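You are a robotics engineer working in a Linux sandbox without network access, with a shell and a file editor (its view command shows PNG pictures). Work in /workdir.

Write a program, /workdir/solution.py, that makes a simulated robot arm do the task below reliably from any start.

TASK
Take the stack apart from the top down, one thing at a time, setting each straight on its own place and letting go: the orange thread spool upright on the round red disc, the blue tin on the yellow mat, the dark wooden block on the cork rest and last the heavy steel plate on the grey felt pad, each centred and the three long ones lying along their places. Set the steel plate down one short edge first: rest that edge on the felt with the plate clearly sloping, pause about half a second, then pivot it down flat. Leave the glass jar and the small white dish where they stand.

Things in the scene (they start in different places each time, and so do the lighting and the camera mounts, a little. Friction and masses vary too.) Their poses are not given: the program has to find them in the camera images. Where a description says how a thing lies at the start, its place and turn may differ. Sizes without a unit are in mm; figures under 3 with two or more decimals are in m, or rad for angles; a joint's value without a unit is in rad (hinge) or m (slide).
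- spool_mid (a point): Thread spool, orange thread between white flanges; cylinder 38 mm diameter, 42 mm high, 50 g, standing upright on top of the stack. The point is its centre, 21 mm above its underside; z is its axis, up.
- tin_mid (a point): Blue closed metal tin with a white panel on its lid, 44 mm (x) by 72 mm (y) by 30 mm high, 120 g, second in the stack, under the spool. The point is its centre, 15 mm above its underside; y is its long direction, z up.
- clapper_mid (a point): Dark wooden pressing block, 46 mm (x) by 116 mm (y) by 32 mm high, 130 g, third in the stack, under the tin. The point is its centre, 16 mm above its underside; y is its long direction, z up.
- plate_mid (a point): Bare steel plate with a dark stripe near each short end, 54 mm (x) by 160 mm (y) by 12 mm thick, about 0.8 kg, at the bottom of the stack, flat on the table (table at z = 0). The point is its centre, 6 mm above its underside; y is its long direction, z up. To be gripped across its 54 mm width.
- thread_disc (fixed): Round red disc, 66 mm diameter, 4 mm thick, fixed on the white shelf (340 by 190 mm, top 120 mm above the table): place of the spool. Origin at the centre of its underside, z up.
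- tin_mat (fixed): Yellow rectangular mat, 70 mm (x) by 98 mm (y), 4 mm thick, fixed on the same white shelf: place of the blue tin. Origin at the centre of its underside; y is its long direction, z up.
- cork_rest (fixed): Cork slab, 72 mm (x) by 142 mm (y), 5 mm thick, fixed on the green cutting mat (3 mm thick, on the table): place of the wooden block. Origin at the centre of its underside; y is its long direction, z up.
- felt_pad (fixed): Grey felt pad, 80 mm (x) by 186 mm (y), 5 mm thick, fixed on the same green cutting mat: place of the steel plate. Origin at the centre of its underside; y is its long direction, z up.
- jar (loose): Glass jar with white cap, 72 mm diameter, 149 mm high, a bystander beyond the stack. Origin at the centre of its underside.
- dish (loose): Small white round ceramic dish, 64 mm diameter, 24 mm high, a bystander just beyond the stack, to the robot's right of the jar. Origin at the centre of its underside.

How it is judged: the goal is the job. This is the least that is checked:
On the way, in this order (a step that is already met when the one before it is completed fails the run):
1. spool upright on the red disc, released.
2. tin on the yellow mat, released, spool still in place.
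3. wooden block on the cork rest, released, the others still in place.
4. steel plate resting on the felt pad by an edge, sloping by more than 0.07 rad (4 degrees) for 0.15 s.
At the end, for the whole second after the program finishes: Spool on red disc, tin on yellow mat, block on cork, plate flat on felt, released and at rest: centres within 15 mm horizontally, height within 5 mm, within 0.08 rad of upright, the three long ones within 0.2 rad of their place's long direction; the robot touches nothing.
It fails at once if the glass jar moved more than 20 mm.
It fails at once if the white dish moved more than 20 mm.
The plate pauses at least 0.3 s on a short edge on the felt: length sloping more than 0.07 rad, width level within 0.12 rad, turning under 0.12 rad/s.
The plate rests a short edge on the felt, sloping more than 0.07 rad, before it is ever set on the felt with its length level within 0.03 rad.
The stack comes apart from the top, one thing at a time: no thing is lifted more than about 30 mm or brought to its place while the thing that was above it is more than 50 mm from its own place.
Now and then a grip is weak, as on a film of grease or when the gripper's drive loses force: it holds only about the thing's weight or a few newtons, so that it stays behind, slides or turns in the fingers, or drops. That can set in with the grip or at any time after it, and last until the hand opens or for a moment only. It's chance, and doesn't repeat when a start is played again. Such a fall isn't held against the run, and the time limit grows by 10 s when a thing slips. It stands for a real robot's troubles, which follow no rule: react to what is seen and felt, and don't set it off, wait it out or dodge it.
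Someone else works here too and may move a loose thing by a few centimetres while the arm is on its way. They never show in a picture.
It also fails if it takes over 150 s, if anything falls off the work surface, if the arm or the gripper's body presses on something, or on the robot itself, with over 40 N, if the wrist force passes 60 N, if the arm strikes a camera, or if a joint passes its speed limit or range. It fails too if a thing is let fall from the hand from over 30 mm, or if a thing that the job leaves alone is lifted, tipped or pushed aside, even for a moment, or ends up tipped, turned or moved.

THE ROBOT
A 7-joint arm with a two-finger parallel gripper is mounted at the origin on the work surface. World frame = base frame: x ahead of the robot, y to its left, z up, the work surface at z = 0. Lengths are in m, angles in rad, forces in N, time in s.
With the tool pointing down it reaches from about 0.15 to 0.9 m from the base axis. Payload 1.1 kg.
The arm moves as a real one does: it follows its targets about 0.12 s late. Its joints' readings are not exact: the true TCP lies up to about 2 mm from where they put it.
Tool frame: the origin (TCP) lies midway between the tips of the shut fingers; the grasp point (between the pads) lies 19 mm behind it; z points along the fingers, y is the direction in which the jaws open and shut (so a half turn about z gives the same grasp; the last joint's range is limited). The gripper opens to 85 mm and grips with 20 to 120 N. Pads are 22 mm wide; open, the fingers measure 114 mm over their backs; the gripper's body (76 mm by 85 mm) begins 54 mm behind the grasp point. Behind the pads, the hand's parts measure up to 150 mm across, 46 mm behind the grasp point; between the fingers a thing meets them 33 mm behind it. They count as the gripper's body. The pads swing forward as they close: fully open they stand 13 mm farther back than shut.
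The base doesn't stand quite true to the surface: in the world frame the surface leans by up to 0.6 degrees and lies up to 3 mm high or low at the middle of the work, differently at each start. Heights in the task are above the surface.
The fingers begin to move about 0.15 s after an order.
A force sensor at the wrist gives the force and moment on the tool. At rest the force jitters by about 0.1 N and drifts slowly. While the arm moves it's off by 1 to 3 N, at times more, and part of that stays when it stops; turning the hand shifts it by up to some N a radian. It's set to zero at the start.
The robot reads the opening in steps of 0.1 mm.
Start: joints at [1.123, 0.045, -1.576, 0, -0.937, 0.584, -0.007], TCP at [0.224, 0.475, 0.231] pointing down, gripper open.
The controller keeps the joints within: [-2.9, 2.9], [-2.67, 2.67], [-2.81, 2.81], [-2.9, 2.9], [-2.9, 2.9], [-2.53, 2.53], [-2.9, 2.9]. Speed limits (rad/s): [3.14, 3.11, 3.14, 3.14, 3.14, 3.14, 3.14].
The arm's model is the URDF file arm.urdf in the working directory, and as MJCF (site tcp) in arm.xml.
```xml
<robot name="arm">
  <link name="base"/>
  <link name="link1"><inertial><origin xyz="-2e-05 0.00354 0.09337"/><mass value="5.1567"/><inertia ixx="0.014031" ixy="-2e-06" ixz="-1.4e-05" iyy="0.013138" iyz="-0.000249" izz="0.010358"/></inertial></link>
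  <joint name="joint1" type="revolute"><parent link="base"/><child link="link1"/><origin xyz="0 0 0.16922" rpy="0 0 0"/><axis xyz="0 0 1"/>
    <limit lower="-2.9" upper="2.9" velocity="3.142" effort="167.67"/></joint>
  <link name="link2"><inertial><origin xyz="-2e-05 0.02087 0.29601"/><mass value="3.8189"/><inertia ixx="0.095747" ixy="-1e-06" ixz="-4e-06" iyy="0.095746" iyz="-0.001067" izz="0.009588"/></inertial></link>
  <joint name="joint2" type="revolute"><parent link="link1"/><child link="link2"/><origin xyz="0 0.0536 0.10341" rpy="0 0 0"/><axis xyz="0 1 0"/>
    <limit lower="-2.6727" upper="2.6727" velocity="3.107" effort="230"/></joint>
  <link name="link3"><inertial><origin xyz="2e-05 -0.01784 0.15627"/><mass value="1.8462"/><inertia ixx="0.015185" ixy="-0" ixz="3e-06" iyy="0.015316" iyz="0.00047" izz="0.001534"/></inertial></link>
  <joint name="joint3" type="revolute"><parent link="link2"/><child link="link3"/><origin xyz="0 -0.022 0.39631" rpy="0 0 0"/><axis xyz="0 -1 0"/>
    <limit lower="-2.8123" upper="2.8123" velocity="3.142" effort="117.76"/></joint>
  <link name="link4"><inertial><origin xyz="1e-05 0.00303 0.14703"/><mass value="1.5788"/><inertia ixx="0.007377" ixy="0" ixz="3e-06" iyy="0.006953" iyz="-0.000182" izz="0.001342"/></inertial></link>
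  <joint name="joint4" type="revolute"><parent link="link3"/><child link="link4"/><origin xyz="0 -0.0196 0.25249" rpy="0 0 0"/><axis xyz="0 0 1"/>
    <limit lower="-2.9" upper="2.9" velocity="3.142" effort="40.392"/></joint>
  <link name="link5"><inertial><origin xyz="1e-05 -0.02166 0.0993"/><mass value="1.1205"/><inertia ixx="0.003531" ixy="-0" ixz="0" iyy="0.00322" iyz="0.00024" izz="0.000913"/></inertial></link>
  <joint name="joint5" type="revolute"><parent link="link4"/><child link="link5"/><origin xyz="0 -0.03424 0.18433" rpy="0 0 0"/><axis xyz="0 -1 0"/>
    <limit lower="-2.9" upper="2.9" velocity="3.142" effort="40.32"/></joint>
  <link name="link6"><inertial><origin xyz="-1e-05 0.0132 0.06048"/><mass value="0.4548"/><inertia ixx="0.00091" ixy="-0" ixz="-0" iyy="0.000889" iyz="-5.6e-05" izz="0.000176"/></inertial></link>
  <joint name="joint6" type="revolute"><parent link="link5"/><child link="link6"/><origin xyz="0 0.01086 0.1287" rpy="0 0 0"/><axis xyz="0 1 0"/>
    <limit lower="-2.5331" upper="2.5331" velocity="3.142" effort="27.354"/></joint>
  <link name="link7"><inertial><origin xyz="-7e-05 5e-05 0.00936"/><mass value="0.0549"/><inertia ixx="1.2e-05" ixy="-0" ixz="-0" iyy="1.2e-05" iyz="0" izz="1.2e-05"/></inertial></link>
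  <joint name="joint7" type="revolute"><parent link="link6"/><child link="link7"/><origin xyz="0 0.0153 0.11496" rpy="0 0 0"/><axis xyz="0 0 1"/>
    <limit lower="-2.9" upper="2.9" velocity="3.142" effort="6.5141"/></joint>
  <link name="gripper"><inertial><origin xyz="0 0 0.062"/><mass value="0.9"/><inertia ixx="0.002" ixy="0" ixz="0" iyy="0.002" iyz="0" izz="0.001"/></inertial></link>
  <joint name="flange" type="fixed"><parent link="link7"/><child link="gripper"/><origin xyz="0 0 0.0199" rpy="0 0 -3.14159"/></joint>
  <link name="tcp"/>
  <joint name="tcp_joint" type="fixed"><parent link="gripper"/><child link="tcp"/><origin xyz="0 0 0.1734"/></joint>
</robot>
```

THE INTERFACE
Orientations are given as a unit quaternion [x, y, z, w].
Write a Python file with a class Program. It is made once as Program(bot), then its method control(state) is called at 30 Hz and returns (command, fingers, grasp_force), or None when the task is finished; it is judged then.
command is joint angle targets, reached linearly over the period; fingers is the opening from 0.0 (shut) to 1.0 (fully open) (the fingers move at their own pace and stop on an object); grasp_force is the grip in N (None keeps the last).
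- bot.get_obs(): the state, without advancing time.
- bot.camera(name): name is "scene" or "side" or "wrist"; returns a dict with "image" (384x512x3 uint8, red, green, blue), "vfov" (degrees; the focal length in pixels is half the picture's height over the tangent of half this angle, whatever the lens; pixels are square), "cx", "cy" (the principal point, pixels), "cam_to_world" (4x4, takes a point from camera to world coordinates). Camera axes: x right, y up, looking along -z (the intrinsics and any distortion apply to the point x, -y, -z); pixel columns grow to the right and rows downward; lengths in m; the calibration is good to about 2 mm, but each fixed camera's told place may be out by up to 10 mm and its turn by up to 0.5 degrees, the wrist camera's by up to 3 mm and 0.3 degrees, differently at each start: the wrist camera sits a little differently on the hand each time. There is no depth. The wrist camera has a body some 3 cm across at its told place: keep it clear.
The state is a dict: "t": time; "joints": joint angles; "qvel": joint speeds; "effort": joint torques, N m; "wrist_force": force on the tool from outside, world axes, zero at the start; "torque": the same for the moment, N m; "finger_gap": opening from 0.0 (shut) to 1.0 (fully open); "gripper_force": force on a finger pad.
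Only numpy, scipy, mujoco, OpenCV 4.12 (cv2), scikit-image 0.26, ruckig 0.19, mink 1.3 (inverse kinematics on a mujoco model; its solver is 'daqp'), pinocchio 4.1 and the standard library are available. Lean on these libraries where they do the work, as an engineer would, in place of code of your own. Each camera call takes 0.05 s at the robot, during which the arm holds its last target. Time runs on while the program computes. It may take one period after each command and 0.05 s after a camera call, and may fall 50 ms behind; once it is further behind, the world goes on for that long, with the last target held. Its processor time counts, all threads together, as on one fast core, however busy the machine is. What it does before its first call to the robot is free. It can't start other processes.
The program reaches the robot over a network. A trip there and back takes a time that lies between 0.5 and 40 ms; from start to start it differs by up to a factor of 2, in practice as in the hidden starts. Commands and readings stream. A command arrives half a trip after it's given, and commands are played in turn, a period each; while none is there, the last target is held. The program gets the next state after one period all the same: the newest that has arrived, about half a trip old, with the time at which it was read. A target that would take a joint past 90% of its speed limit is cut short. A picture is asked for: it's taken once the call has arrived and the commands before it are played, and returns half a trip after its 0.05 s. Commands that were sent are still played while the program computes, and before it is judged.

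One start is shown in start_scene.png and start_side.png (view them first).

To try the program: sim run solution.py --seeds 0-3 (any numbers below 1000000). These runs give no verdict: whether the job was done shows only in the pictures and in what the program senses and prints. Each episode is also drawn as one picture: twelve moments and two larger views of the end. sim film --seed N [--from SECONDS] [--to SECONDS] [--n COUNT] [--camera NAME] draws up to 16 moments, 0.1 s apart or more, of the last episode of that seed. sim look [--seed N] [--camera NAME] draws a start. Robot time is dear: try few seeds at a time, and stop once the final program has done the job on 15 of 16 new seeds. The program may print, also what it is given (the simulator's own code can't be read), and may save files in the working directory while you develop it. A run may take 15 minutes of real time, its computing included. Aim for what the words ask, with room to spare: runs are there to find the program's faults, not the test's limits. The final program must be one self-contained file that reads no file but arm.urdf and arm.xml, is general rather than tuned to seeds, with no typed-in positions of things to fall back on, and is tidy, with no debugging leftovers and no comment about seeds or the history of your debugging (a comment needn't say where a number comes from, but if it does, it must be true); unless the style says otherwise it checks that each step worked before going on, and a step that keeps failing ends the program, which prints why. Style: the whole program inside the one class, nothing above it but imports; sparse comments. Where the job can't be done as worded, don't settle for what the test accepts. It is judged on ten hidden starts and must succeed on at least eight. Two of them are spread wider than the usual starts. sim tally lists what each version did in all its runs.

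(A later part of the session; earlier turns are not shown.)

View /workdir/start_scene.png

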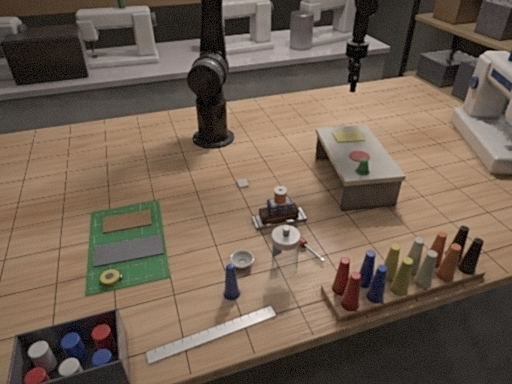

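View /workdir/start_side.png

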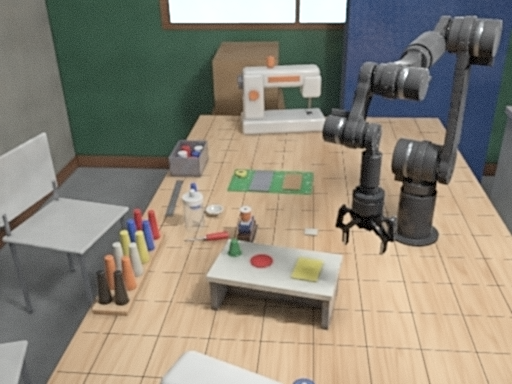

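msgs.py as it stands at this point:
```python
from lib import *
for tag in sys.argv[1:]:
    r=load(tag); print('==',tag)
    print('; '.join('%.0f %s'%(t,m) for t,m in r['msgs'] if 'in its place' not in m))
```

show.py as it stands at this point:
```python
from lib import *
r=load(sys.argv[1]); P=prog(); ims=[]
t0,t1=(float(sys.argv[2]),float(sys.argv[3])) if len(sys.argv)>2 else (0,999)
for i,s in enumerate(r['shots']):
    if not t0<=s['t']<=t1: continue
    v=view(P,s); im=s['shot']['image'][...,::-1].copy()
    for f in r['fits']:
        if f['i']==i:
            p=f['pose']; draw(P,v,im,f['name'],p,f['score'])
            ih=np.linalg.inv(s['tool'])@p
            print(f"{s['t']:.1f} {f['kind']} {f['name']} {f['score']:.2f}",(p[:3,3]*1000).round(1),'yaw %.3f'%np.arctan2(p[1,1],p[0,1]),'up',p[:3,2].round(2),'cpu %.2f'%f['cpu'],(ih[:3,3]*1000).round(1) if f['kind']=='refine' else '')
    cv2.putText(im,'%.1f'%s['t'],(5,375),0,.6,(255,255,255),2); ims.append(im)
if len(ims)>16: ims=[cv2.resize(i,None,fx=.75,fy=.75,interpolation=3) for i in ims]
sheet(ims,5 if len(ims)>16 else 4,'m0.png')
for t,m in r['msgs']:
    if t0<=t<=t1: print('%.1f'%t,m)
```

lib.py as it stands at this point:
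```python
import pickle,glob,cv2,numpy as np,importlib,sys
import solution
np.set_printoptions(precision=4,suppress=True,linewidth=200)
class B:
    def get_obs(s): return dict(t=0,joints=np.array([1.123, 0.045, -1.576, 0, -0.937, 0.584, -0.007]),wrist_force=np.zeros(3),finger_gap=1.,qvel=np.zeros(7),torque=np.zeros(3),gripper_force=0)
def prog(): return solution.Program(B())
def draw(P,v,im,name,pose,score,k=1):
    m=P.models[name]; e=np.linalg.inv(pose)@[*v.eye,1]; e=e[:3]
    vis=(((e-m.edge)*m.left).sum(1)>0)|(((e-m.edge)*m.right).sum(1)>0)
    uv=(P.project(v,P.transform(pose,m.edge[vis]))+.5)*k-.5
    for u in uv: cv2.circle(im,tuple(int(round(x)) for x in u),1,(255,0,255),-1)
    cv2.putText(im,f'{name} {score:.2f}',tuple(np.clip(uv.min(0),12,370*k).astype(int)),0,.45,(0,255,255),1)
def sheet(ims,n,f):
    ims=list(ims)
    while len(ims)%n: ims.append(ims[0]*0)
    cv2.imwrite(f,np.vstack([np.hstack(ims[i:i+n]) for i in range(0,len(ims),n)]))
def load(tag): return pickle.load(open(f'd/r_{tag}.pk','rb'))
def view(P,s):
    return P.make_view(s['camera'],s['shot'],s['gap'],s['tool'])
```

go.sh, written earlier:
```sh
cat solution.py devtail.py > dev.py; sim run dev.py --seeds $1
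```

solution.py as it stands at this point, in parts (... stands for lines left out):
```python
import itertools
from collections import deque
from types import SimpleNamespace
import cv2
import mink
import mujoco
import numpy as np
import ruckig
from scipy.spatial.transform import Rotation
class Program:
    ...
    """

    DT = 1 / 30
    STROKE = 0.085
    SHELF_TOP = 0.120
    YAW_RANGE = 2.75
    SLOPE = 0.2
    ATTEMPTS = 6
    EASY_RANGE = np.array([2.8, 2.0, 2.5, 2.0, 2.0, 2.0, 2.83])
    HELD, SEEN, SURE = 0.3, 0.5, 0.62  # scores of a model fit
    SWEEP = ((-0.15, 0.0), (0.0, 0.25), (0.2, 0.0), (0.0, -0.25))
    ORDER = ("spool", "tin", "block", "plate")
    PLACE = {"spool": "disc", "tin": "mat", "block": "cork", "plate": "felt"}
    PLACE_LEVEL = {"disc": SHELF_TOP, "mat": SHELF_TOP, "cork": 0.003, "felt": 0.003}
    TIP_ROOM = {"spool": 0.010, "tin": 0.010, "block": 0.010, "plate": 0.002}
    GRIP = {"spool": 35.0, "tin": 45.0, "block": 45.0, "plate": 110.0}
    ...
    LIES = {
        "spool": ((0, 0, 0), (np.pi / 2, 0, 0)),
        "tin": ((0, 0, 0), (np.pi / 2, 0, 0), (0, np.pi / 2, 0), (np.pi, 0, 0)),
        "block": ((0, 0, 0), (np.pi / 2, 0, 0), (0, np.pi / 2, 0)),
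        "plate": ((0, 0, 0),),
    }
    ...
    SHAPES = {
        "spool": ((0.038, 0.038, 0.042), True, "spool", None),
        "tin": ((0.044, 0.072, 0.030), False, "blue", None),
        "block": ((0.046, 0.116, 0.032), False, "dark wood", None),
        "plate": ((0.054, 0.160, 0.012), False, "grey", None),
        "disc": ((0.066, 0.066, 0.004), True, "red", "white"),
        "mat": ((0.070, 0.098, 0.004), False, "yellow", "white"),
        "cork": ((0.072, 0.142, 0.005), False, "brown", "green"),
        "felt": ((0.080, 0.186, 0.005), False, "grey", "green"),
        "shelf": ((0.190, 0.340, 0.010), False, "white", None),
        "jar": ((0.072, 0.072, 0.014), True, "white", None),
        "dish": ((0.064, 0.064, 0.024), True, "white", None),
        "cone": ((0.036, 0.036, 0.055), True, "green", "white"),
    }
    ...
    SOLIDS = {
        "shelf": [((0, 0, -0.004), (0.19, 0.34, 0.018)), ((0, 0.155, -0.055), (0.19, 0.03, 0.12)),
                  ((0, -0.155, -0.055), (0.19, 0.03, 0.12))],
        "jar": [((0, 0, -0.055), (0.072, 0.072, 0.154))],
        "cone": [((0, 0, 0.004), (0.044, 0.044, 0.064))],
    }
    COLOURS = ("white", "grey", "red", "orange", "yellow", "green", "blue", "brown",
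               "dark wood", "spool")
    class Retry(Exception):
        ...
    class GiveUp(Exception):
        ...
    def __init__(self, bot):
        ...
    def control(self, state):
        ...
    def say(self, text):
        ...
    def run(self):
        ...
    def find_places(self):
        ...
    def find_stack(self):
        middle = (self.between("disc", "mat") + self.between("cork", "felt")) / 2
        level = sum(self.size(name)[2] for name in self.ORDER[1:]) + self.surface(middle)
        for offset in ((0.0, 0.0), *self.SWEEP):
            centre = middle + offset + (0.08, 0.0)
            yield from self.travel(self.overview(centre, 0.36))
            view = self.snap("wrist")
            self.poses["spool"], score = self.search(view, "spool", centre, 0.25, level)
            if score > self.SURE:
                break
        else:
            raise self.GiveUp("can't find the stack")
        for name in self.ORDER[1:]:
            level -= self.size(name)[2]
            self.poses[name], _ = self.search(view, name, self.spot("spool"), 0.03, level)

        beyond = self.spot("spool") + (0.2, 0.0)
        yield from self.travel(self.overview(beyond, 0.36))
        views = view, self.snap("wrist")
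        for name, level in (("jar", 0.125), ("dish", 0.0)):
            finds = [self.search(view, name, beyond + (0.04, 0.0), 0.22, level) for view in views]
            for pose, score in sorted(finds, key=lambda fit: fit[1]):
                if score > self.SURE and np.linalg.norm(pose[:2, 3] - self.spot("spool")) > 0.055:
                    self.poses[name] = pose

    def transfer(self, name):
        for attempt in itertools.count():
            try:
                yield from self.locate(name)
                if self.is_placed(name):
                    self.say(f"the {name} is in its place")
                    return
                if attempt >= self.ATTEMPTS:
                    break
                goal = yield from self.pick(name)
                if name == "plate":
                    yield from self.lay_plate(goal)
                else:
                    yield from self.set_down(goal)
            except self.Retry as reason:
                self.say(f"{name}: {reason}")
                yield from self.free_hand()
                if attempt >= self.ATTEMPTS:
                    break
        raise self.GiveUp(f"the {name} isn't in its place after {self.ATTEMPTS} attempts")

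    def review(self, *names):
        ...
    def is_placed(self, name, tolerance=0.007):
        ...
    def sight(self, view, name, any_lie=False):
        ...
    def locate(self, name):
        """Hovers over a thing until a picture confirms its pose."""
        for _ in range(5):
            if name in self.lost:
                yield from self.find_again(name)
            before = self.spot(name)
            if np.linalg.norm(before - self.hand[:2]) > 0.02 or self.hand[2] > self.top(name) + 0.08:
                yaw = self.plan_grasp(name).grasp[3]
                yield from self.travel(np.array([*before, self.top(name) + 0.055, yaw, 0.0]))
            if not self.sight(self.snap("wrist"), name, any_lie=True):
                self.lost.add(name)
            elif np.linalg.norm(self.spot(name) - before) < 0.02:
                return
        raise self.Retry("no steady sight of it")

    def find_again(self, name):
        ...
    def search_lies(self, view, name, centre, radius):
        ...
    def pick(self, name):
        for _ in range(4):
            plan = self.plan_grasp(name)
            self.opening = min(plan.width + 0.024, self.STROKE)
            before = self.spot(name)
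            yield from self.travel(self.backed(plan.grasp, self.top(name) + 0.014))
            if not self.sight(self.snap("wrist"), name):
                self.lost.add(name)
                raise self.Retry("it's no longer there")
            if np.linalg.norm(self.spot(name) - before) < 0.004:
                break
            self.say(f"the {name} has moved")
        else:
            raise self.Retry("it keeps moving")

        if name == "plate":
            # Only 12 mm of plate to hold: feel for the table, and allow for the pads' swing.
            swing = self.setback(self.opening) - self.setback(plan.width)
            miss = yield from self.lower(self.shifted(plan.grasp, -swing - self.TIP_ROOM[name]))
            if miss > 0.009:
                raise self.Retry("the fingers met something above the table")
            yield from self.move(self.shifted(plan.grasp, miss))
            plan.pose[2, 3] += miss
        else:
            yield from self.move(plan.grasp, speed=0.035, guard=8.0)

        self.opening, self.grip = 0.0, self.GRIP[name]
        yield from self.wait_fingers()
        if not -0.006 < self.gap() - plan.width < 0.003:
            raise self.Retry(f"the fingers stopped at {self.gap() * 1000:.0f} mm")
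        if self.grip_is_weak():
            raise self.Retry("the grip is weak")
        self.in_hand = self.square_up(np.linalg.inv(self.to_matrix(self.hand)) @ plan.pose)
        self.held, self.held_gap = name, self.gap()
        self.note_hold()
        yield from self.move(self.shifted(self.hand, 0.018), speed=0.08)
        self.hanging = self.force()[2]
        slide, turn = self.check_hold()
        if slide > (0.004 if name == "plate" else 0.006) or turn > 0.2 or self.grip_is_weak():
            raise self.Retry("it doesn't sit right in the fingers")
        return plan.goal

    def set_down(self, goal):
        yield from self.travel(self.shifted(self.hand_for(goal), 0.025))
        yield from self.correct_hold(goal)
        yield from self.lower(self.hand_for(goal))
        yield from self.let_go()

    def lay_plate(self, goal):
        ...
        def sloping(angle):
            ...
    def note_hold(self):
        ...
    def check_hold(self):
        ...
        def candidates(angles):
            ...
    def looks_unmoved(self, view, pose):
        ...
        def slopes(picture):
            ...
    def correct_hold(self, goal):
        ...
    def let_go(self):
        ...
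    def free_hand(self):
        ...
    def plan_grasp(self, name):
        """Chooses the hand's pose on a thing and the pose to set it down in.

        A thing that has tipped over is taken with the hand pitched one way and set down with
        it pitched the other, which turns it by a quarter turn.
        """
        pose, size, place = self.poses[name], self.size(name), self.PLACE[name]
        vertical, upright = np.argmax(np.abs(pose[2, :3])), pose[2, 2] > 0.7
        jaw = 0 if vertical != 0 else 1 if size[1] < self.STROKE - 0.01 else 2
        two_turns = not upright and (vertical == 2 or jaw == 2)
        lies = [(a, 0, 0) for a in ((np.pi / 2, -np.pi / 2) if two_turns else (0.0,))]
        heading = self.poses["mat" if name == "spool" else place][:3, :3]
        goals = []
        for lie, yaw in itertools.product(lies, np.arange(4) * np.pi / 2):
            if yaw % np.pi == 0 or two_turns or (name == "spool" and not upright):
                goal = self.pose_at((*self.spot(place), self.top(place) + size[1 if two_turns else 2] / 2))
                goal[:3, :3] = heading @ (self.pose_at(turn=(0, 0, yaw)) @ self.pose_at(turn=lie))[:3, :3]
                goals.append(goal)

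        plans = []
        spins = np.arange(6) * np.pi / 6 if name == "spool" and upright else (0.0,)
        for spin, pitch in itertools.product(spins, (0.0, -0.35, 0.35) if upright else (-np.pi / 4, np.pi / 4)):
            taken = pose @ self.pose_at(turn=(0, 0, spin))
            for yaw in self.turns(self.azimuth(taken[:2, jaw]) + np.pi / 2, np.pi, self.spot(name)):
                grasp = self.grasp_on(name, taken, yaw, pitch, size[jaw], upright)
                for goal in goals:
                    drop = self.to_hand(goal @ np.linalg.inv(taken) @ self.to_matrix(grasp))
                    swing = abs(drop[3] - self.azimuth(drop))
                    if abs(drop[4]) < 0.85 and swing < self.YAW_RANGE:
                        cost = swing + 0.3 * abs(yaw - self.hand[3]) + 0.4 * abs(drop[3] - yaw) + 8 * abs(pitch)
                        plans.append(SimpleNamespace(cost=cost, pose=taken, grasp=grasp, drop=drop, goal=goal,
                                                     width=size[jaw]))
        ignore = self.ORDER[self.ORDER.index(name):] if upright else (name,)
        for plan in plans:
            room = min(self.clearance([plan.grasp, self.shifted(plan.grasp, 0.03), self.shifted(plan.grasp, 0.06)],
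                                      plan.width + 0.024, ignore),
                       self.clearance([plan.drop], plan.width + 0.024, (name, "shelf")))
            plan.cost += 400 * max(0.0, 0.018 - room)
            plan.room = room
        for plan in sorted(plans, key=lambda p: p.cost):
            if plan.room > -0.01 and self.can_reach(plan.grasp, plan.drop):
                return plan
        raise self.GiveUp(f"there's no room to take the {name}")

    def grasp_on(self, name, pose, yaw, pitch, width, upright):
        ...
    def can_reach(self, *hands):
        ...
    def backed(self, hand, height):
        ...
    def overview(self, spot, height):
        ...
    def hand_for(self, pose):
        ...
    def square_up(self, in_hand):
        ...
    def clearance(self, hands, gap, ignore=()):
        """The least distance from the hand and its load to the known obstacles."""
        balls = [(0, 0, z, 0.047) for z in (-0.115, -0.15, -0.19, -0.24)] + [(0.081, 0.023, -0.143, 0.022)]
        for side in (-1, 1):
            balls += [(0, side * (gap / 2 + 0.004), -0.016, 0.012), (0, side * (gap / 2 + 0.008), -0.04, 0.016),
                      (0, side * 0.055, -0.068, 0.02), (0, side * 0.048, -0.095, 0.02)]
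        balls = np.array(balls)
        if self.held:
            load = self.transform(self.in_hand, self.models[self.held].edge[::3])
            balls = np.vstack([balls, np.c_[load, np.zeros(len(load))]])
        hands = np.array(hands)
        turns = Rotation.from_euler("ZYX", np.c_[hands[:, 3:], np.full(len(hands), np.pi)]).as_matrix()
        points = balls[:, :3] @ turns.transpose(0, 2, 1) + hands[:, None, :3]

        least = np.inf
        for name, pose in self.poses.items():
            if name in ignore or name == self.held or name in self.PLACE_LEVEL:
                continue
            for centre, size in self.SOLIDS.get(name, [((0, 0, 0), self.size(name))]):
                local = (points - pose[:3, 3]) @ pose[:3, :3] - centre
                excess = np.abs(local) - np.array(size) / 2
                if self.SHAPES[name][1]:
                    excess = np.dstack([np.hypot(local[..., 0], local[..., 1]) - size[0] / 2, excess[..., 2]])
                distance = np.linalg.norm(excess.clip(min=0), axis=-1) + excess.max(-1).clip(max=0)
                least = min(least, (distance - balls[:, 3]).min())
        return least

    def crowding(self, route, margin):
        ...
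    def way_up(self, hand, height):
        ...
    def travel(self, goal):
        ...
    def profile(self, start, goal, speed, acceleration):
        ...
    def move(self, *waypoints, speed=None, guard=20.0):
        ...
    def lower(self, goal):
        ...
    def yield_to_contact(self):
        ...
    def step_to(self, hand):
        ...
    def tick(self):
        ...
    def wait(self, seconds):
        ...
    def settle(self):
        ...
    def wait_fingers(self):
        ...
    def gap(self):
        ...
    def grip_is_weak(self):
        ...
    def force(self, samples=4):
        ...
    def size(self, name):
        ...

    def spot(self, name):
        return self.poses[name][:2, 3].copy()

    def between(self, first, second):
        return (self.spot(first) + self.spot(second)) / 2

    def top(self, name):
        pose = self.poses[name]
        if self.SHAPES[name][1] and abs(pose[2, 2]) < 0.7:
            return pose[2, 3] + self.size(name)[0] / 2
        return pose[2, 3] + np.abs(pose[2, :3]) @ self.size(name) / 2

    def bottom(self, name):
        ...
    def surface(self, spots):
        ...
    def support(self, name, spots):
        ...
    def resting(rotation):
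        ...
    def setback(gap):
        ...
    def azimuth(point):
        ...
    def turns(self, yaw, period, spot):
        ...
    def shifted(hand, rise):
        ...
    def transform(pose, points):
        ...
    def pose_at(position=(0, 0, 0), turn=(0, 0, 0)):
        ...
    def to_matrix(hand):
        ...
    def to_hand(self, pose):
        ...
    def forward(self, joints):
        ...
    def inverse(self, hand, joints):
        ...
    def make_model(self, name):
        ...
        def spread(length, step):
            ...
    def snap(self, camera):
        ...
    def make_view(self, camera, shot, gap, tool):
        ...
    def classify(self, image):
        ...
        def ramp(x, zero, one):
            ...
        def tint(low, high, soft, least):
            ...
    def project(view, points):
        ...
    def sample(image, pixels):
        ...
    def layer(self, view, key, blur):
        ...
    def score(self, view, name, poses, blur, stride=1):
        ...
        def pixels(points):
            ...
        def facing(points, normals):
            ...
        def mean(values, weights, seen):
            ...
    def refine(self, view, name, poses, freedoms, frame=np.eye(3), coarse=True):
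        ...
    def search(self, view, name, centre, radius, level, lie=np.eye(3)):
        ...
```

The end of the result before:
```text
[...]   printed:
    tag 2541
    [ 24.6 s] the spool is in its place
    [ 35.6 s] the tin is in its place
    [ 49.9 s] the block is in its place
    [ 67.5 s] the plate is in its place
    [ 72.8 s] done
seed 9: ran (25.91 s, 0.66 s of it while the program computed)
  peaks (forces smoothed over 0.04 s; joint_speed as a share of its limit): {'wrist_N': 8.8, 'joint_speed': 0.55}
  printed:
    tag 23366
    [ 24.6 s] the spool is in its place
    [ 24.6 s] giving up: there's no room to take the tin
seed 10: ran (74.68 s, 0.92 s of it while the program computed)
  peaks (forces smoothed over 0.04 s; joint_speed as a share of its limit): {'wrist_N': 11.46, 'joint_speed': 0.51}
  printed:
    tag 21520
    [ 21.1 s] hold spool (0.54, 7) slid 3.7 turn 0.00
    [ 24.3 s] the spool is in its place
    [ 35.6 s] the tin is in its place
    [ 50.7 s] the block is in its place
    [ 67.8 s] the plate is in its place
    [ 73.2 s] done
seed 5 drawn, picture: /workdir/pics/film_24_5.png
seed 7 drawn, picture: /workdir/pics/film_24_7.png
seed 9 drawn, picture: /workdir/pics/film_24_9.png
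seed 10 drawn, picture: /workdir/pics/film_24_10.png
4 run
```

```bash
cd /workdir; python msgs.py 21391 2541 21520; python show.py 23366 0 16 | grep -v refine; python - <<'E'
from lib import *
for tag in ('23366','2541'):
    r=load(tag); P=prog(); P.poses=r['fits'][-1]['poses'] if 'poses' in r['fits'][-1] else [f for f in r['fits'] if 'poses' in f][-1]['poses']
    P.poses=[f for f in r['fits'] if 'poses' in f and r['shots'][f['i']]['t']<25][-1]['poses']
    print('tin in shelf frame',(np.linalg.inv(P.poses['shelf'])@P.poses['tin'])[:3])
    print({k:v[:3,3] for k,v in P.poses.items()})
E
```

View /workdir/m0.png

```text
== 21391
19 hold (0.9, 0) 0.0 0.00; 22 hold (0.73, 0) 0.0 0.00; 24 lower miss -1.5; 25 placed? spool True off [-1.9 -0.8] ang 0.004; 31 hold (0.95, 0) 0.0 0.00; 34 hold (0.53, 0) 0.0 0.00; 36 lower miss -1.7; 38 placed? tin True off [ 0.1 -2.1] ang -0.011; 39 placed? spool True off [-0.9 -0.4] ang 0.004; 39 placed? tin True off [-0.7 -3. ] ang -0.014; 46 hold (0.97, 0) 0.0 0.00; 49 hold (0.89, 0) 0.0 0.00; 51 lower miss 2.0; 53 placed? block True off [-1.   0.7] ang 0.003; 59 lower miss 0.5; 61 hold plate 0.2 0.00; 64 hold plate 1.3 0.00; 66 lower miss -2.6; 67 hold plate 2.7 0.00; 67 hold plate (0.89, 0) slid 2.7 turn 0.00; 70 placed? plate True off [ 1.9 -0.2] ang -0.002; 72 placed? block True off [0.5 1.2] ang 0.007; 72 placed? plate True off [ 3.6 -1. ] ang -0.003; 76 placed? spool True off [-1.5 -0.1] ang 0.004; 76 placed? tin True off [-1.4 -2.6] ang -0.006; 76 done
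== 2541
19 hold (0.92, 0) 0.0 0.00; 21 hold (0.64, 1) 0.0 0.00; 23 lower miss -1.2; 25 placed? spool True off [-0.  -0.3] ang 0.092; 30 hold (0.97, 0) 0.0 0.00; 32 hold (0.5, 0) 0.0 0.00; 34 lower miss -1.7; 36 placed? tin True off [-0.2 -3. ] ang -0.002; 37 placed? spool True off [1.2 0.1] ang 0.092; 37 placed? tin True off [-1.2 -2.9] ang -0.002; 44 hold (0.94, 0) 0.0 0.00; 47 hold (0.28, 0) 0.0 0.00; 49 lower miss 3.6; 50 placed? block True off [-1.  -0.5] ang -0.000; 56 lower miss -2.2; 58 hold plate 1.4 0.00; 61 hold plate 1.4 0.00; 64 lower miss -1.5; 64 hold plate 1.7 0.00; 67 placed? plate True off [ 1.  -0.4] ang 0.005; 69 placed? block True off [-0.3 -0.2] ang -0.000; 69 placed? plate True off [ 2.2 -0.9] ang 0.002; 73 placed? spool True off [1.3 0.2] ang 0.092; 73 placed? tin True off [-1. -3.] ang -0.002; 73 done
== 21520
19 hold (0.94, 0) 0.0 0.00; 21 hold (0.54, 7) 3.7 0.00; 21 hold spool (0.54, 7) slid 3.7 turn 0.00; 23 lower miss 2.1; 24 placed? spool True off [-0.3 -0.4] ang -0.162; 30 hold (0.96, 0) 0.0 0.00; 32 hold (0.58, 0) 0.0 0.00; 34 lower miss 1.2; 36 placed? tin True off [-1.  -0.8] ang 0.003; 37 placed? spool True off [-0.4 -0.9] ang -0.162; 37 placed? tin True off [-0.2 -0.6] ang 0.001; 45 hold (0.97, 0) 0.0 0.00; 47 hold (0.69, 0) 0.0 0.00; 49 lower miss 1.7; 51 placed? block True off [ 1.1 -3. ] ang 0.000; 57 lower miss -0.1; 59 hold plate 0.7 0.00; 61 hold plate 0.1 0.00; 64 lower miss -2.3; 64 hold plate 0.4 0.00; 68 placed? plate True off [ 0.7 -0.9] ang 0.002; 70 placed? block True off [ 1.7 -2.3] ang 0.000; 70 placed? plate True off [ 1.  -1.8] ang 0.002; 73 placed? spool True off [-0.3 -1.2] ang -0.162; 73 placed? tin True off [-0.2 -0.9] ang -0.006; 73 done
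0.0 search disc 0.99 [ 561.7 -226.9  122. ] yaw 1.571 up [0. 0. 1.] cpu 0.04 
0.0 search mat 0.90 [ 437.9 -250.   122. ] yaw 1.735 up [0. 0. 1.] cpu 0.04 
0.0 search cork 0.75 [579.2 408.3   5.5] yaw 1.767 up [0. 0. 1.] cpu 0.16 
0.0 search felt 0.89 [453.6 390.4   5.5] yaw 1.772 up [0. 0. 1.] cpu 0.05 
0.0 search shelf 0.82 [ 524.3 -239.1  115. ] yaw -3.028 up [0. 0. 1.] cpu 0.03 
0.0 search cone 0.63 [ 683.4 -204.8  147.5] yaw 1.571 up [0. 0. 1.] cpu 0.03 
2.2 search felt 0.91 [463.6 384.6   5.5] yaw 1.761 up [0. 0. 1.] cpu 0.06 
4.2 search cork 0.80 [587.6 405.9   5.5] yaw 1.749 up [0. 0. 1.] cpu 0.06 
7.8 search disc 0.91 [ 565.6 -234.2  122. ] yaw 1.571 up [0. 0. 1.] cpu 0.04 
8.9 search mat 0.87 [ 441.4 -256.2  122. ] yaw 1.734 up [0. 0. 1.] cpu 0.06 
11.4 search spool 0.85 [594.  -92.7  94.3] yaw 1.571 up [0. 0. 1.] cpu 0.06 
11.4 search tin 0.58 [588.7 -97.1  58.3] yaw -2.975 up [0. 0. 1.] cpu 0.03 
11.4 search block 0.52 [587.9 -92.6  27.3] yaw -2.921 up [0. 0. 1.] cpu 0.03 
11.4 search plate 0.68 [583.9 -93.2   5.3] yaw -2.909 up [0. 0. 1.] cpu 0.02 
11.4 search jar 0.46 [ 657.3 -155.2  132. ] yaw 1.571 up [0. 0. 1.] cpu 0.02 
11.4 search dish 0.71 [761.6 -83.6  12. ] yaw 1.571 up [0. 0. 1.] cpu 0.02 
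12.6 search jar 0.67 [774.5  14.4 132. ] yaw 1.571 up [0. 0. 1.] cpu 0.03 
12.6 search dish 0.93 [757.9 -78.9  12. ] yaw 1.571 up [0. 0. 1.] cpu 0.02 
15.0 search spool 0.78 [591.9 -92.5  94.3] yaw 1.571 up [0. 0. 1.] cpu 0.04 
15.8 search spool 0.77 [591.6 -92.2  94.3] yaw 1.571 up [0. 0. 1.] cpu 0.05 
tin in shelf frame [[ 0.9981 -0.0622  0.      0.1429]
 [ 0.0622  0.9981  0.     -0.0719]
 [ 0.      0.      1.     -0.0585]]
{'disc': array([ 0.5656, -0.2345,  0.1235]), 'mat': array([ 0.4414, -0.2568,  0.1243]), 'cork': array([0.5876, 0.4054, 0.0017]), 'felt': array([0.4636, 0.384 , 0.0026]), 'shelf': array([ 0.532 , -0.2467,  0.1168]), 'cone': array([ 0.6871, -0.2116,  0.1481]), 'spool': array([ 0.5656, -0.2345,  0.1465]), 'tin': array([ 0.5887, -0.0971,  0.0583]), 'block': array([ 0.5879, -0.0926,  0.0273]), 'plate': array([ 0.5839, -0.0932,  0.0053]), 'jar': array([0.7745, 0.0144, 0.132 ]), 'dish': array([ 0.7579, -0.0789,  0.012 ])}
tin in shelf frame [[ 0.4817 -0.8764  0.      0.1574]
 [ 0.8764  0.4817  0.     -0.0153]
 [ 0.      0.      1.     -0.0563]]
{'disc': array([ 0.33  , -0.2738,  0.1235]), 'mat': array([ 0.4576, -0.2848,  0.1246]), 'cork': array([0.4428, 0.262 , 0.007 ]), 'felt': array([0.5639, 0.2723, 0.0079]), 'shelf': array([ 0.4186, -0.2772,  0.1173]), 'cone': array([ 0.5638, -0.2974,  0.151 ]), 'spool': array([ 0.33  , -0.2738,  0.1465]), 'tin': array([ 0.4517, -0.1226,  0.061 ]), 'block': array([ 0.4567, -0.1181,  0.03  ]), 'plate': array([ 0.4507, -0.1222,  0.008 ]), 'jar': array([0.7474, 0.034 , 0.132 ]), 'dish': array([ 0.6692, -0.1391,  0.012 ])}
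```

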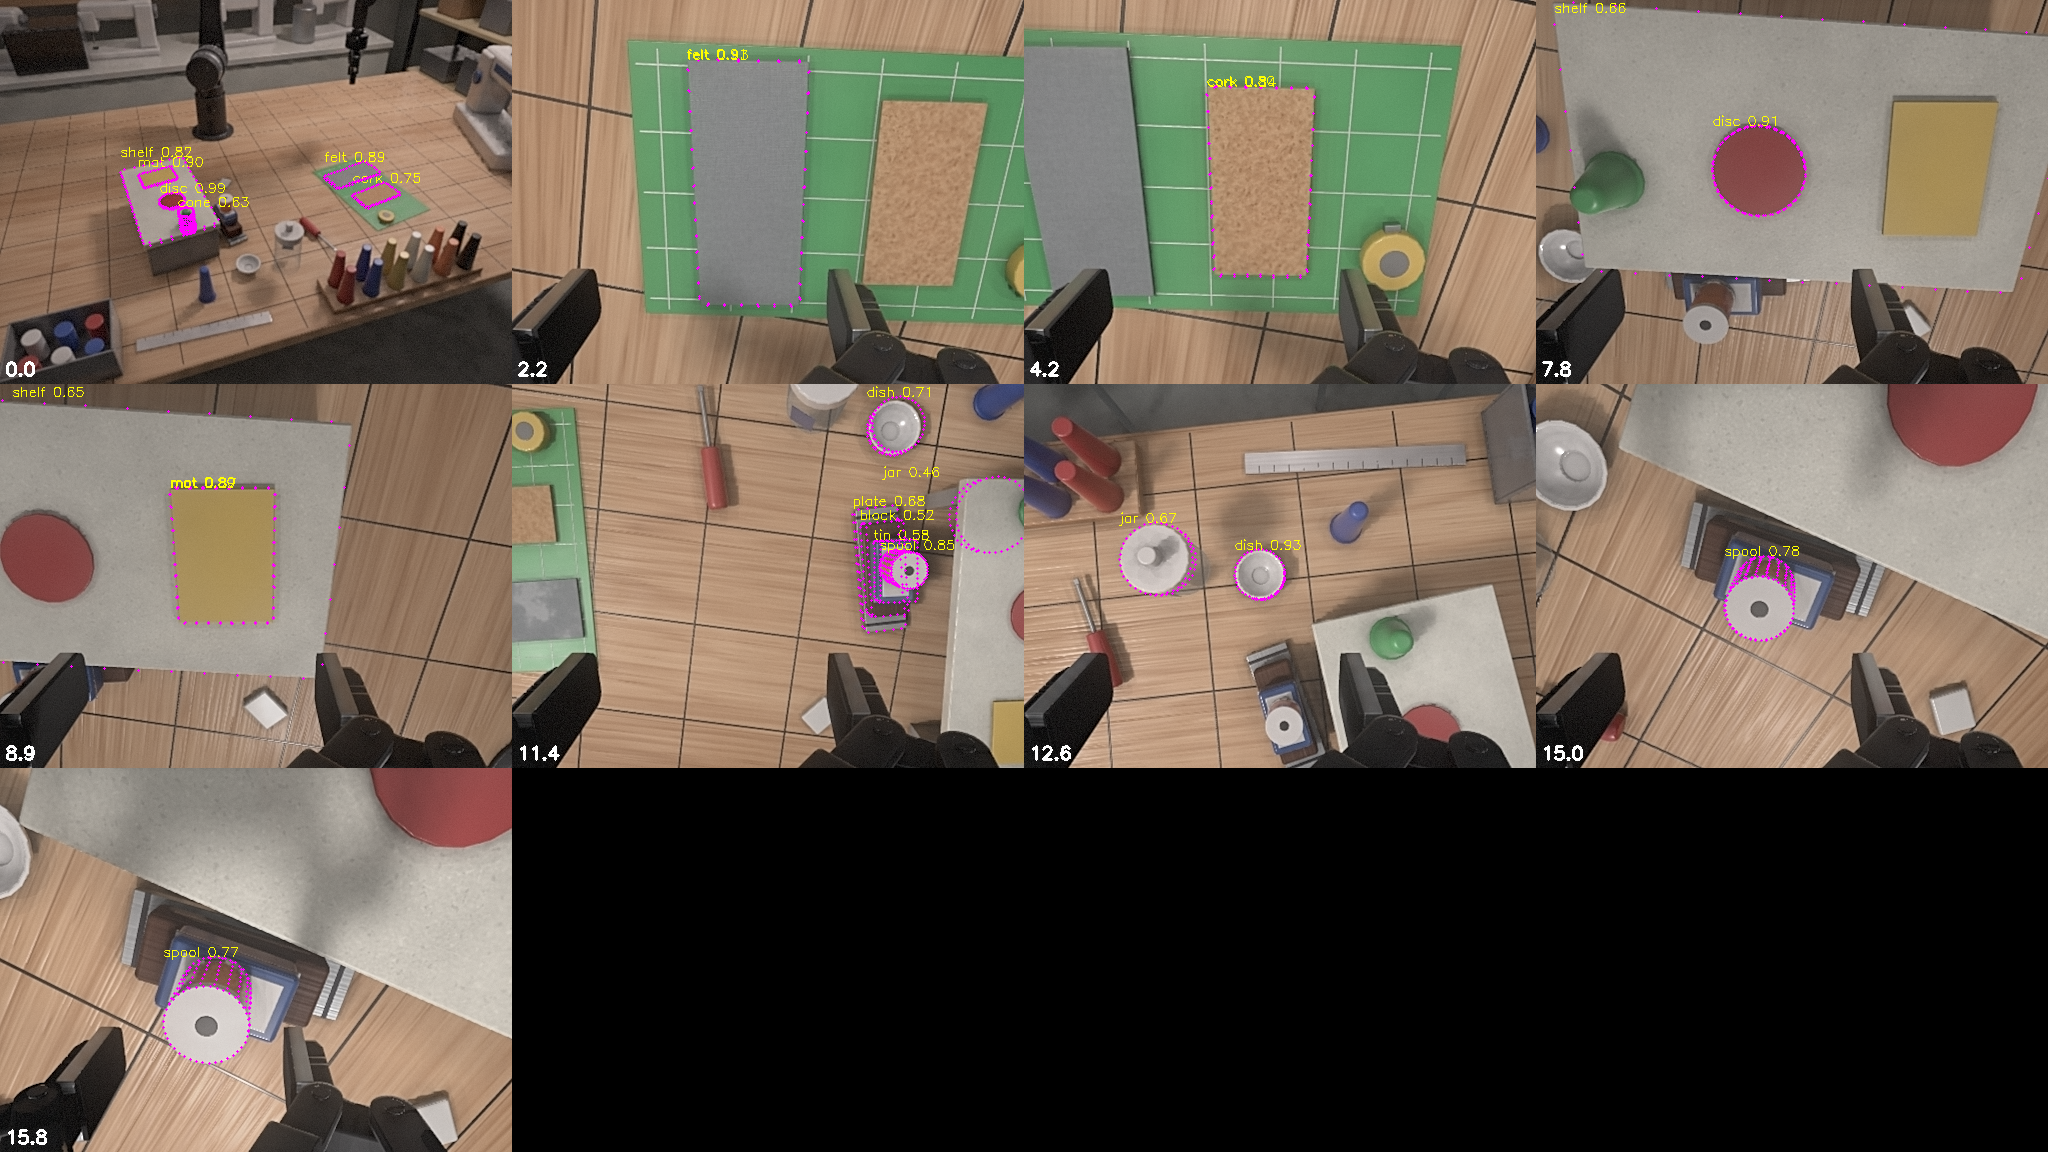

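```bash
cd /workdir; mkdir -p looks; for s in $(seq 100 179); do f=$(sim look --seed $s | awk '{print $2}'); mv $f looks/$s.png; done; cat > lk.py <<'E'
from lib import *
P=prog(); c=[pickle.load(open(f,'rb'))[0][0] for f in glob.glob('d/p1_*')]
from scipy.spatial.transform import Rotation as Ro
T=np.eye(4); T[:3,3]=np.mean([x['cam_to_world'][:3,3] for x in c],0); T[:3,:3]=Ro.from_matrix([x['cam_to_world'][:3,:3] for x in c]).mean().as_matrix()
ims=[];out=[]
for f in sorted(glob.glob('looks/*.png')):
    im=cv2.imread(f); v=P.make_view('scene',dict(c[0],image=im[...,::-1].copy(),cam_to_world=T),.085,None); sc=[]
    for n,l in P.PLACE_LEVEL.items():
        P.poses[n],s=P.search(v,n,(.5,0),.75,l); sc.append(s)
    sh,s=P.search(v,'shelf',P.between('disc','mat'),.1,.11); sc.append(s)
    sp,s=P.search(v,'spool',(.55,0),.2,.074); pl,s2=P.search(v,'plate',sp[:2,3],.03,0)
    L=np.linalg.inv(sh)@sp; d=abs(L[0,3])-.095; dl=np.arccos(abs(sh[:3,0]@pl[:3,0]))
    need=.072*np.cos(dl)+.015*np.sin(dl)
    out.append((d-need,f,d,dl,s,s2,min(sc),sp[:2,3]))
    for n,p in (('spool',sp),('plate',pl)): pass
    u=P.project(v,sp[:3,3]).astype(int); cr=im[max(0,u[1]-80):u[1]+80,u[0]-100:u[0]+100]; cr=cv2.resize(cr,(300,240)); cv2.putText(cr,f[6:9],(3,15),0,.5,(0,255,255)); ims.append(cr)
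o=np.argsort([x[0] for x in out])
for i in o[:24]: x=out[i]; print(x[1],'slack %.0f d %.0f ang %.2f'%(x[0]*1e3,x[2]*1e3,x[3]),np.round(x[4:7],2),x[7])
print('min place score',sorted(round(float(x[6]),2) for x in out)[:8]); S=np.array([x[7] for x in out]); print(S.min(0),S.max(0))
sheet([ims[i] for i in o[:24]],6,'m0.png')
E
python lk.py
```

View /workdir/m0.png

```text
looks/132.png slack -25 d 48 ang 0.27 [0.83 0.5  0.8 ] [ 0.5205 -0.0914]
looks/129.png slack -5 d 69 ang 0.26 [0.77 0.45 0.62] [ 0.4685 -0.1252]
looks/140.png slack 9 d 82 ang 0.26 [0.87 0.49 0.77] [0.6724 0.0443]
looks/127.png slack 26 d 100 ang 0.24 [0.78 0.46 0.72] [ 0.5074 -0.013 ]
looks/176.png slack 40 d 114 ang 0.13 [0.79 0.52 0.68] [ 0.6074 -0.025 ]
looks/175.png slack 47 d 116 ang 0.55 [0.85 0.53 0.66] [ 0.5792 -0.0632]
looks/126.png slack 52 d 87 ang 1.28 [0.86 0.44 0.7 ] [0.5367 0.1004]
looks/149.png slack 52 d 112 ang 0.82 [0.86 0.47 0.8 ] [0.6118 0.0343]
looks/133.png slack 52 d 125 ang 0.30 [0.83 0.45 0.76] [0.5617 0.1279]
looks/152.png slack 65 d 110 ang 1.12 [0.81 0.48 0.75] [ 0.564  -0.0751]
looks/136.png slack 68 d 114 ang 1.10 [0.76 0.47 0.69] [0.566  0.0182]
looks/115.png slack 70 d 141 ang 0.46 [0.81 0.44 0.75] [ 0.4996 -0.0227]
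looks/116.png slack 72 d 145 ang 0.13 [0.84 0.45 0.73] [0.5661 0.0769]
looks/113.png slack 76 d 132 ang 0.91 [0.8  0.47 0.59] [ 0.6779 -0.0242]
looks/144.png slack 77 d 150 ang 0.32 [0.8  0.5  0.71] [ 0.6299 -0.0412]
looks/172.png slack 80 d 104 ang 1.44 [0.79 0.43 0.76] [ 0.5084 -0.0688]
looks/173.png slack 91 d 112 ang 1.48 [0.84 0.54 0.75] [ 0.6106 -0.0762]
looks/105.png slack 91 d 108 ang 1.54 [0.8  0.46 0.7 ] [0.4728 0.0789]
looks/148.png slack 101 d 174 ang 0.22 [0.83 0.45 0.74] [ 0.5041 -0.0176]
looks/119.png slack 107 d 157 ang 1.02 [0.83 0.48 0.8 ] [ 0.6534 -0.0162]
looks/155.png slack 109 d 181 ang 0.00 [0.82 0.44 0.57] [0.6475 0.0422]
looks/171.png slack 117 d 182 ang 0.70 [0.74 0.39 0.8 ] [0.4237 0.1575]
looks/145.png slack 118 d 191 ang 0.38 [0.82 0.5  0.82] [ 0.5551 -0.0677]
looks/170.png slack 126 d 162 ang 1.27 [0.81 0.44 0.79] [0.4941 0.0334]
min place score [0.57, 0.59, 0.62, 0.65, 0.65, 0.66, 0.67, 0.67]
[ 0.4237 -0.1686] [0.7101 0.1575]
```

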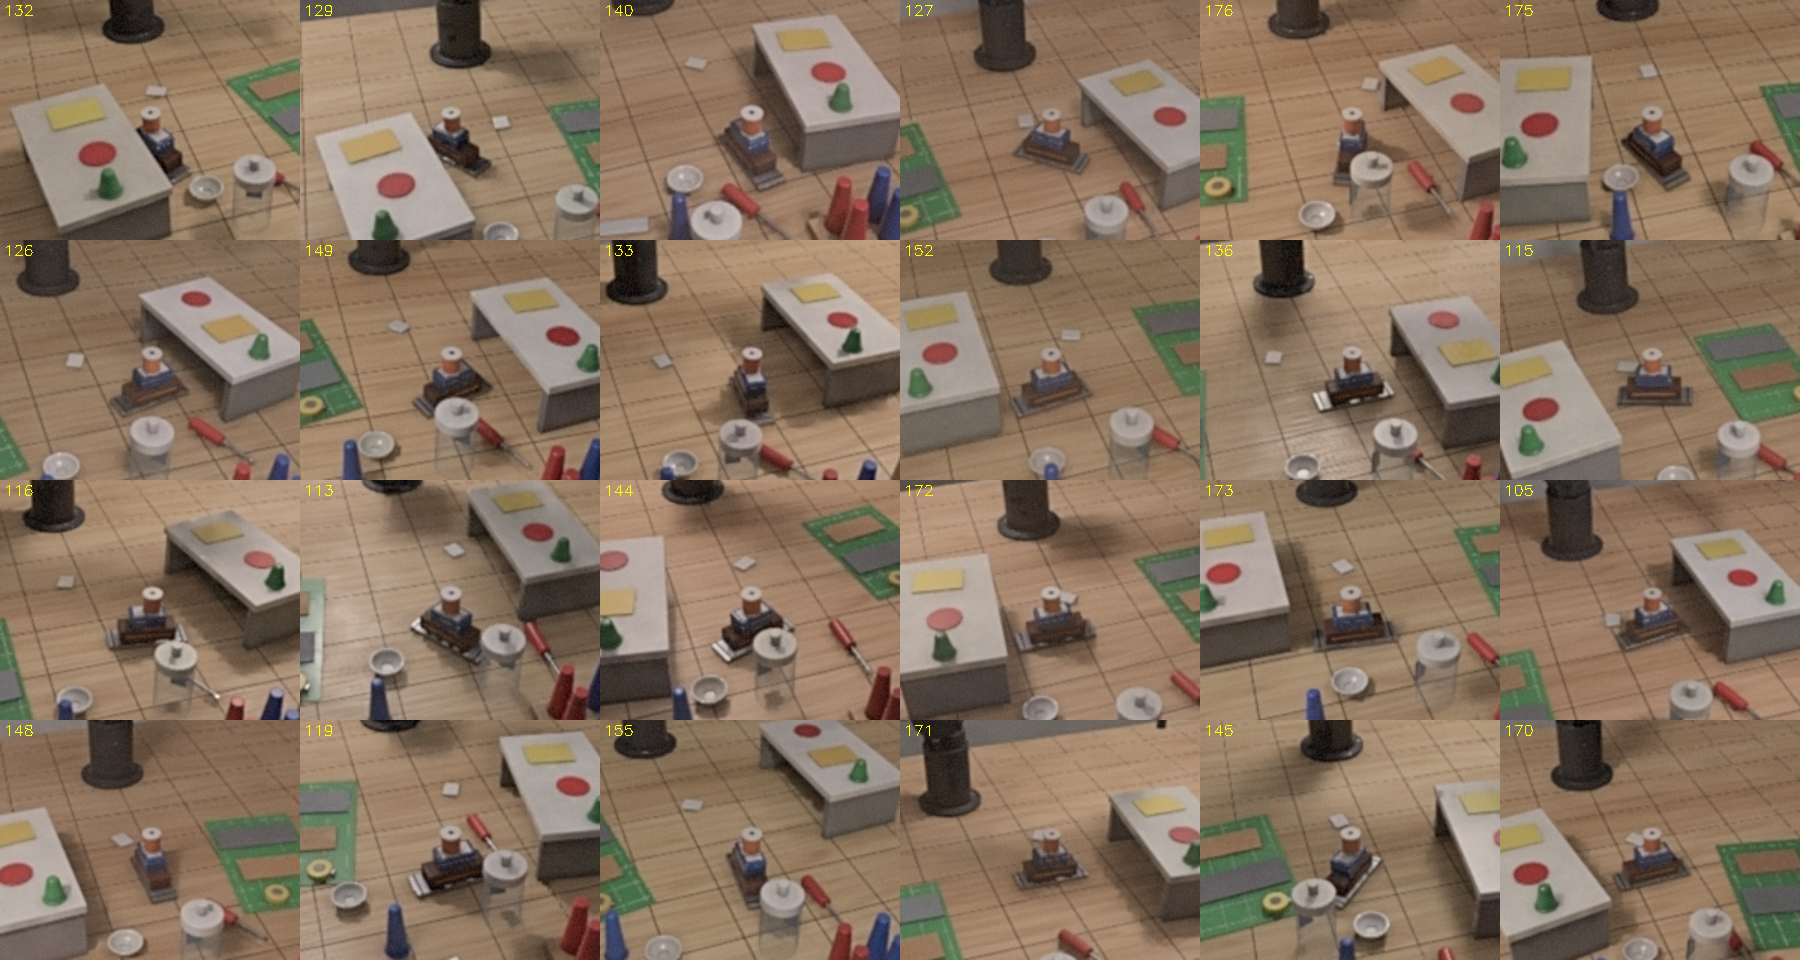

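```bash
cd /workdir; python - <<'E'
from lib import *
P=prog()
for tag in ('23366','2541','21391','21520','51293','21355'):
    r=load(tag)
    for f in r['fits']:
        if f['name']=='jar' and f['score']>.55:
            v=view(P,r['shots'][f['i']]); p=f['pose']
            for k in range(3): p,s=P.refine(v,'jar',p[None],(0,1,2))
            print(tag,round(f['score'],2),f['pose'][:3,3],p[:3,3],round(s,2),f['poses']['spool'][:2,3])
E
python - <<'E'
s=open('/workdir/solution.py').read()
def rep(a,b):
    global s
    assert s.count(a)==1,(a,s.count(a)); s=s.replace(a,b)
rep('''                goal = yield from self.pick(name)
''','''                if self.plan_grasp(name).room < self.ROOM:
                    yield from self.rake_out(name)
                    continue
                goal = yield from self.pick(name)
''')
rep('''                yaw = self.plan_grasp(name).grasp[3]
                yield from self.travel(np.array([*before, self.top(name) + 0.055, yaw, 0.0]))
''','''                plan = self.plan_grasp(name)
                hover = np.array([*before, self.top(name) + 0.055, plan.grasp[3], 0.0])
                if plan.room < self.ROOM or self.clearance([hover], self.STROKE) < 0.008:
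                    yaws = self.turns(self.azimuth(self.off_shelf(name)), 2 * np.pi, before)
                    hover[2:4] = max(hover[2], self.SHELF_TOP + 0.02), (*yaws, self.azimuth(before))[0]
                yield from self.travel(hover)
''')
rep('''            plan = self.plan_grasp(name)
            self.opening = min(plan.width''','''            plan = self.plan_grasp(name)
            if plan.room < self.ROOM:
                raise self.Retry("there's no room for the hand")
            self.opening = min(plan.width''')
rep('''    def set_down(self, goal):''','''    def rake_out(self, name):
        """Reaches behind a thing that is too near the shelf to be gripped, and draws it out."""
        pose, size, away = self.poses[name], self.size(name), self.off_shelf(name)
        axis = np.argmax(np.abs(away @ pose[:2, :3]))
        depth, breadth = size[axis], np.abs((-pose[1, axis], pose[0, axis]) @ pose[:2, :3]) @ size
        out = pose[:2, axis] * np.sign(away @ pose[:2, axis])
        if name == "spool" and pose[2, 2] > 0.7:
            out = away
        distance = np.clip(0.018 - self.plan_grasp(name).room, 0.016, 0.07)
        stacked = self.bottom(name) - self.surface(self.spot(name)) > 0.009
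        if stacked and distance > 0.02:
            if name != "block":
                raise self.GiveUp(f"there's no room to take the {name}")
            distance = 0.078  # right off the plate, so that it isn't left teetering
        for other in {"jar", "dish"} & set(self.poses):
            along, aside = (self.spot(other) - self.spot(name)) @ np.array([out, (-out[1], out[0])]).T
            if np.hypot(max(0, along - depth / 2 - distance), max(0, abs(aside) - breadth / 2)) < 0.04 and along > 0:
                raise self.GiveUp(f"the {name} is hemmed in by the shelf and the {other}")

        opening = float(np.clip(0.7 * breadth - 0.02, 0.002, 0.07))
        lowest = self.bottom(name) + min(0.007, (self.top(name) - self.bottom(name)) / 3)
        hooks = []
        for yaw, pitch in itertools.product(self.turns(self.azimuth(out), 2 * np.pi, self.spot(name)), (0.55, 0.65, 0.78)):
            slack = 0.006 + (self.top(name) - lowest) * np.tan(pitch)
            tips = self.spot(name) - out * (depth / 2 + slack + 0.011 * np.cos(pitch))
            hook = np.array([*tips, lowest + 0.011 * np.sin(pitch), yaw, pitch])
            hook = self.backed(hook, hook[2] - self.setback(opening) * np.cos(pitch))
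            hooks.append((self.clearance([hook, self.backed(hook, hook[2] + 0.04)], opening, self.ORDER), hook))
        room, hook = max(hooks, key=lambda h: h[0], default=(-1.0, None))
        if room < -0.005:
            raise self.GiveUp(f"there's no room to take the {name}")

        self.say(f"drawing the {name} away from the shelf")
        self.opening = opening
        yield from self.travel(self.backed(hook, self.top(name) + 0.04))
        yield from self.move(hook, speed=0.035, guard=12.0)
        drawn = hook + (*out * (distance + 0.006), 0, 0, 0)
        yield from self.move(drawn, speed=0.04, guard=25.0)
        pose[:2, 3] += out * distance
        pose[2, 3] += self.support(name, self.spot(name)[None])[0] - self.bottom(name)
        clear = drawn - (*out * 0.005, 0, 0, 0)
        yield from self.move(clear, self.backed(clear, self.top(name) + 0.05), speed=0.1)
        self.opening = self.STROKE

    def set_down(self, goal):''')
rep('''        plans = []
        spins''','''        plans = []
        jaws = (0, 1) if name == "tin" and upright else (jaw,)
        spins''')
rep("for spin, pitch in itertools.product(spins, (0.0","for jaw, spin, pitch in itertools.product(jaws, spins, (0.0")
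rep("+ 8 * abs(pitch)\n","+ 8 * abs(pitch)\n                        cost += 4 * (jaw != jaws[0])\n")
rep('''            plan.cost += 400 * max(0.0, 0.018 - room)
''','''            plan.cost += 300 * max(0.0, 0.015 - room) + 100 * (room < self.ROOM)
''')
rep('''            if plan.room > -0.01 and self.can_reach(plan.grasp, plan.drop):
                return plan
        raise self.GiveUp(f"there's no room to take the {name}")''','''            if self.can_reach(plan.grasp, plan.drop):
                return plan
        raise self.GiveUp(f"the {name} is out of reach")''')
rep("    ATTEMPTS = 6\n","    ATTEMPTS = 6\n    ROOM = 0.002\n")
rep("(0, side * 0.048, -0.095, 0.02)]","(0, side * 0.053, -0.09, 0.02),\n                      (0, side * 0.052, -0.11, 0.02)]")
rep("balls = [(0, 0, z, 0.047) for z in (-0.115, -0.15, -0.19, -0.24)] + [(0.081, 0.023, -0.143, 0.022)]",
    "balls = [(0, 0, z, 0.04) for z in (-0.102, -0.125, -0.15)] + [(0, 0, z, 0.05) for z in (-0.19, -0.24, -0.3)]\n        balls.append((0.081, 0.023, -0.143, 0.022))  # the camera")
rep('''    def top(self, name):''','''    def off_shelf(self, name):
        """The direction from the shelf's nearest side towards a thing."""
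        axes = self.poses["shelf"][:2, :2]
        local = (self.spot(name) - self.spot("shelf")) @ axes
        side = np.argmax(np.abs(local) - self.size("shelf")[:2] / 2)
        return axes[:, side] * np.sign(local[side])

    def top(self, name):''')
rep("if score > self.SURE and np.linalg.norm(pose[:2, 3] - self.spot(\"spool\"))","if score > self.SEEN and np.linalg.norm(pose[:2, 3] - self.spot(\"spool\"))")
open('/workdir/solution.py','w').write(s)
E
sh go.sh 9,129,132
```

```text
23366 0.67 [0.7745 0.0144 0.132 ] [0.7788 0.0249 0.1068] 0.83 [ 0.594  -0.0927]
2541 0.79 [0.7474 0.034  0.132 ] [0.7515 0.0427 0.1159] 0.85 [ 0.4476 -0.1258]
21391 0.79 [0.803  0.0034 0.132 ] [0.8065 0.0067 0.117 ] 0.87 [ 0.6464 -0.056 ]
21520 0.79 [0.7575 0.0157 0.132 ] [0.7593 0.0186 0.1175] 0.87 [ 0.6563 -0.0302]
51293 0.74 [0.7597 0.0213 0.132 ] [0.7604 0.0241 0.112 ] 0.87 [ 0.596  -0.0082]
21355 0.77 [0.7427 0.0622 0.132 ] [0.7436 0.0629 0.1158] 0.88 [0.4794 0.0646]
seed 9: ran (104.79 s, 2.02 s of it while the program computed)
  peaks (forces smoothed over 0.04 s; joint_speed as a share of its limit): {'wrist_N': 22.3, 'joint_speed': 0.55}
  printed:
    tag 23366
    [ 24.6 s] the spool is in its place
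    [ 36.4 s] the tin is in its place
    [ 40.5 s] drawing the block away from the shelf
    [ 51.2 s] the block has moved
    [ 61.2 s] the block is in its place
    [ 64.3 s] drawing the plate away from the shelf
    [ 73.6 s] the plate has moved
    [ 88.6 s] the plate is in its place
    [ 92.1 s] the block is in its place
    [ 95.7 s] the block is in its place
    [ 99.3 s] the block is in its place
    [103.3 s] done
seed 129: ran (94.52 s, 3.16 s of it while the program computed)
  peaks (forces smoothed over 0.04 s; joint_speed as a share of its limit): {'wrist_N': 24.44, 'joint_speed': 0.53}
  printed:
    tag 33719
    [ 25.2 s] the spool is in its place
    [ 30.8 s] hold tin (0.3, 27) slid 23.1 turn 0.06
    [ 30.8 s] tin: it doesn't sit right in the fingers
    [ 45.4 s] the tin is in its place
    [ 50.7 s] block: it's no longer there
    [ 57.9 s] block: it's no longer there
    [ 65.2 s] block: it's no longer there
    [ 72.3 s] block: it's no longer there
    [ 79.5 s] block: it's no longer there
    [ 86.7 s] block: it's no longer there
    [ 93.1 s] giving up: the block isn't in its place after 6 attempts
seed 132: ran (95.58 s, 1.17 s of it while the program computed)
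  peaks (forces smoothed over 0.04 s; joint_speed as a share of its limit): {'wrist_N': 23.01, 'joint_speed': 0.62}
  printed:
    tag 30930
    [ 24.5 s] the spool is in its place
    [ 35.8 s] the tin is in its place
    [ 39.9 s] drawing the block away from the shelf
    [ 51.7 s] the block has moved
    [ 60.9 s] the block is in its place
    [ 63.4 s] drawing the plate away from the shelf
    [ 73.8 s] the plate has moved
    [ 88.7 s] the plate is in its place
    [ 94.1 s] done
seed 9 drawn, picture: /workdir/pics/film_27_9.png
seed 129 drawn, picture: /workdir/pics/film_27_129.png
seed 132 drawn, picture: /workdir/pics/film_27_132.png
3 run
```

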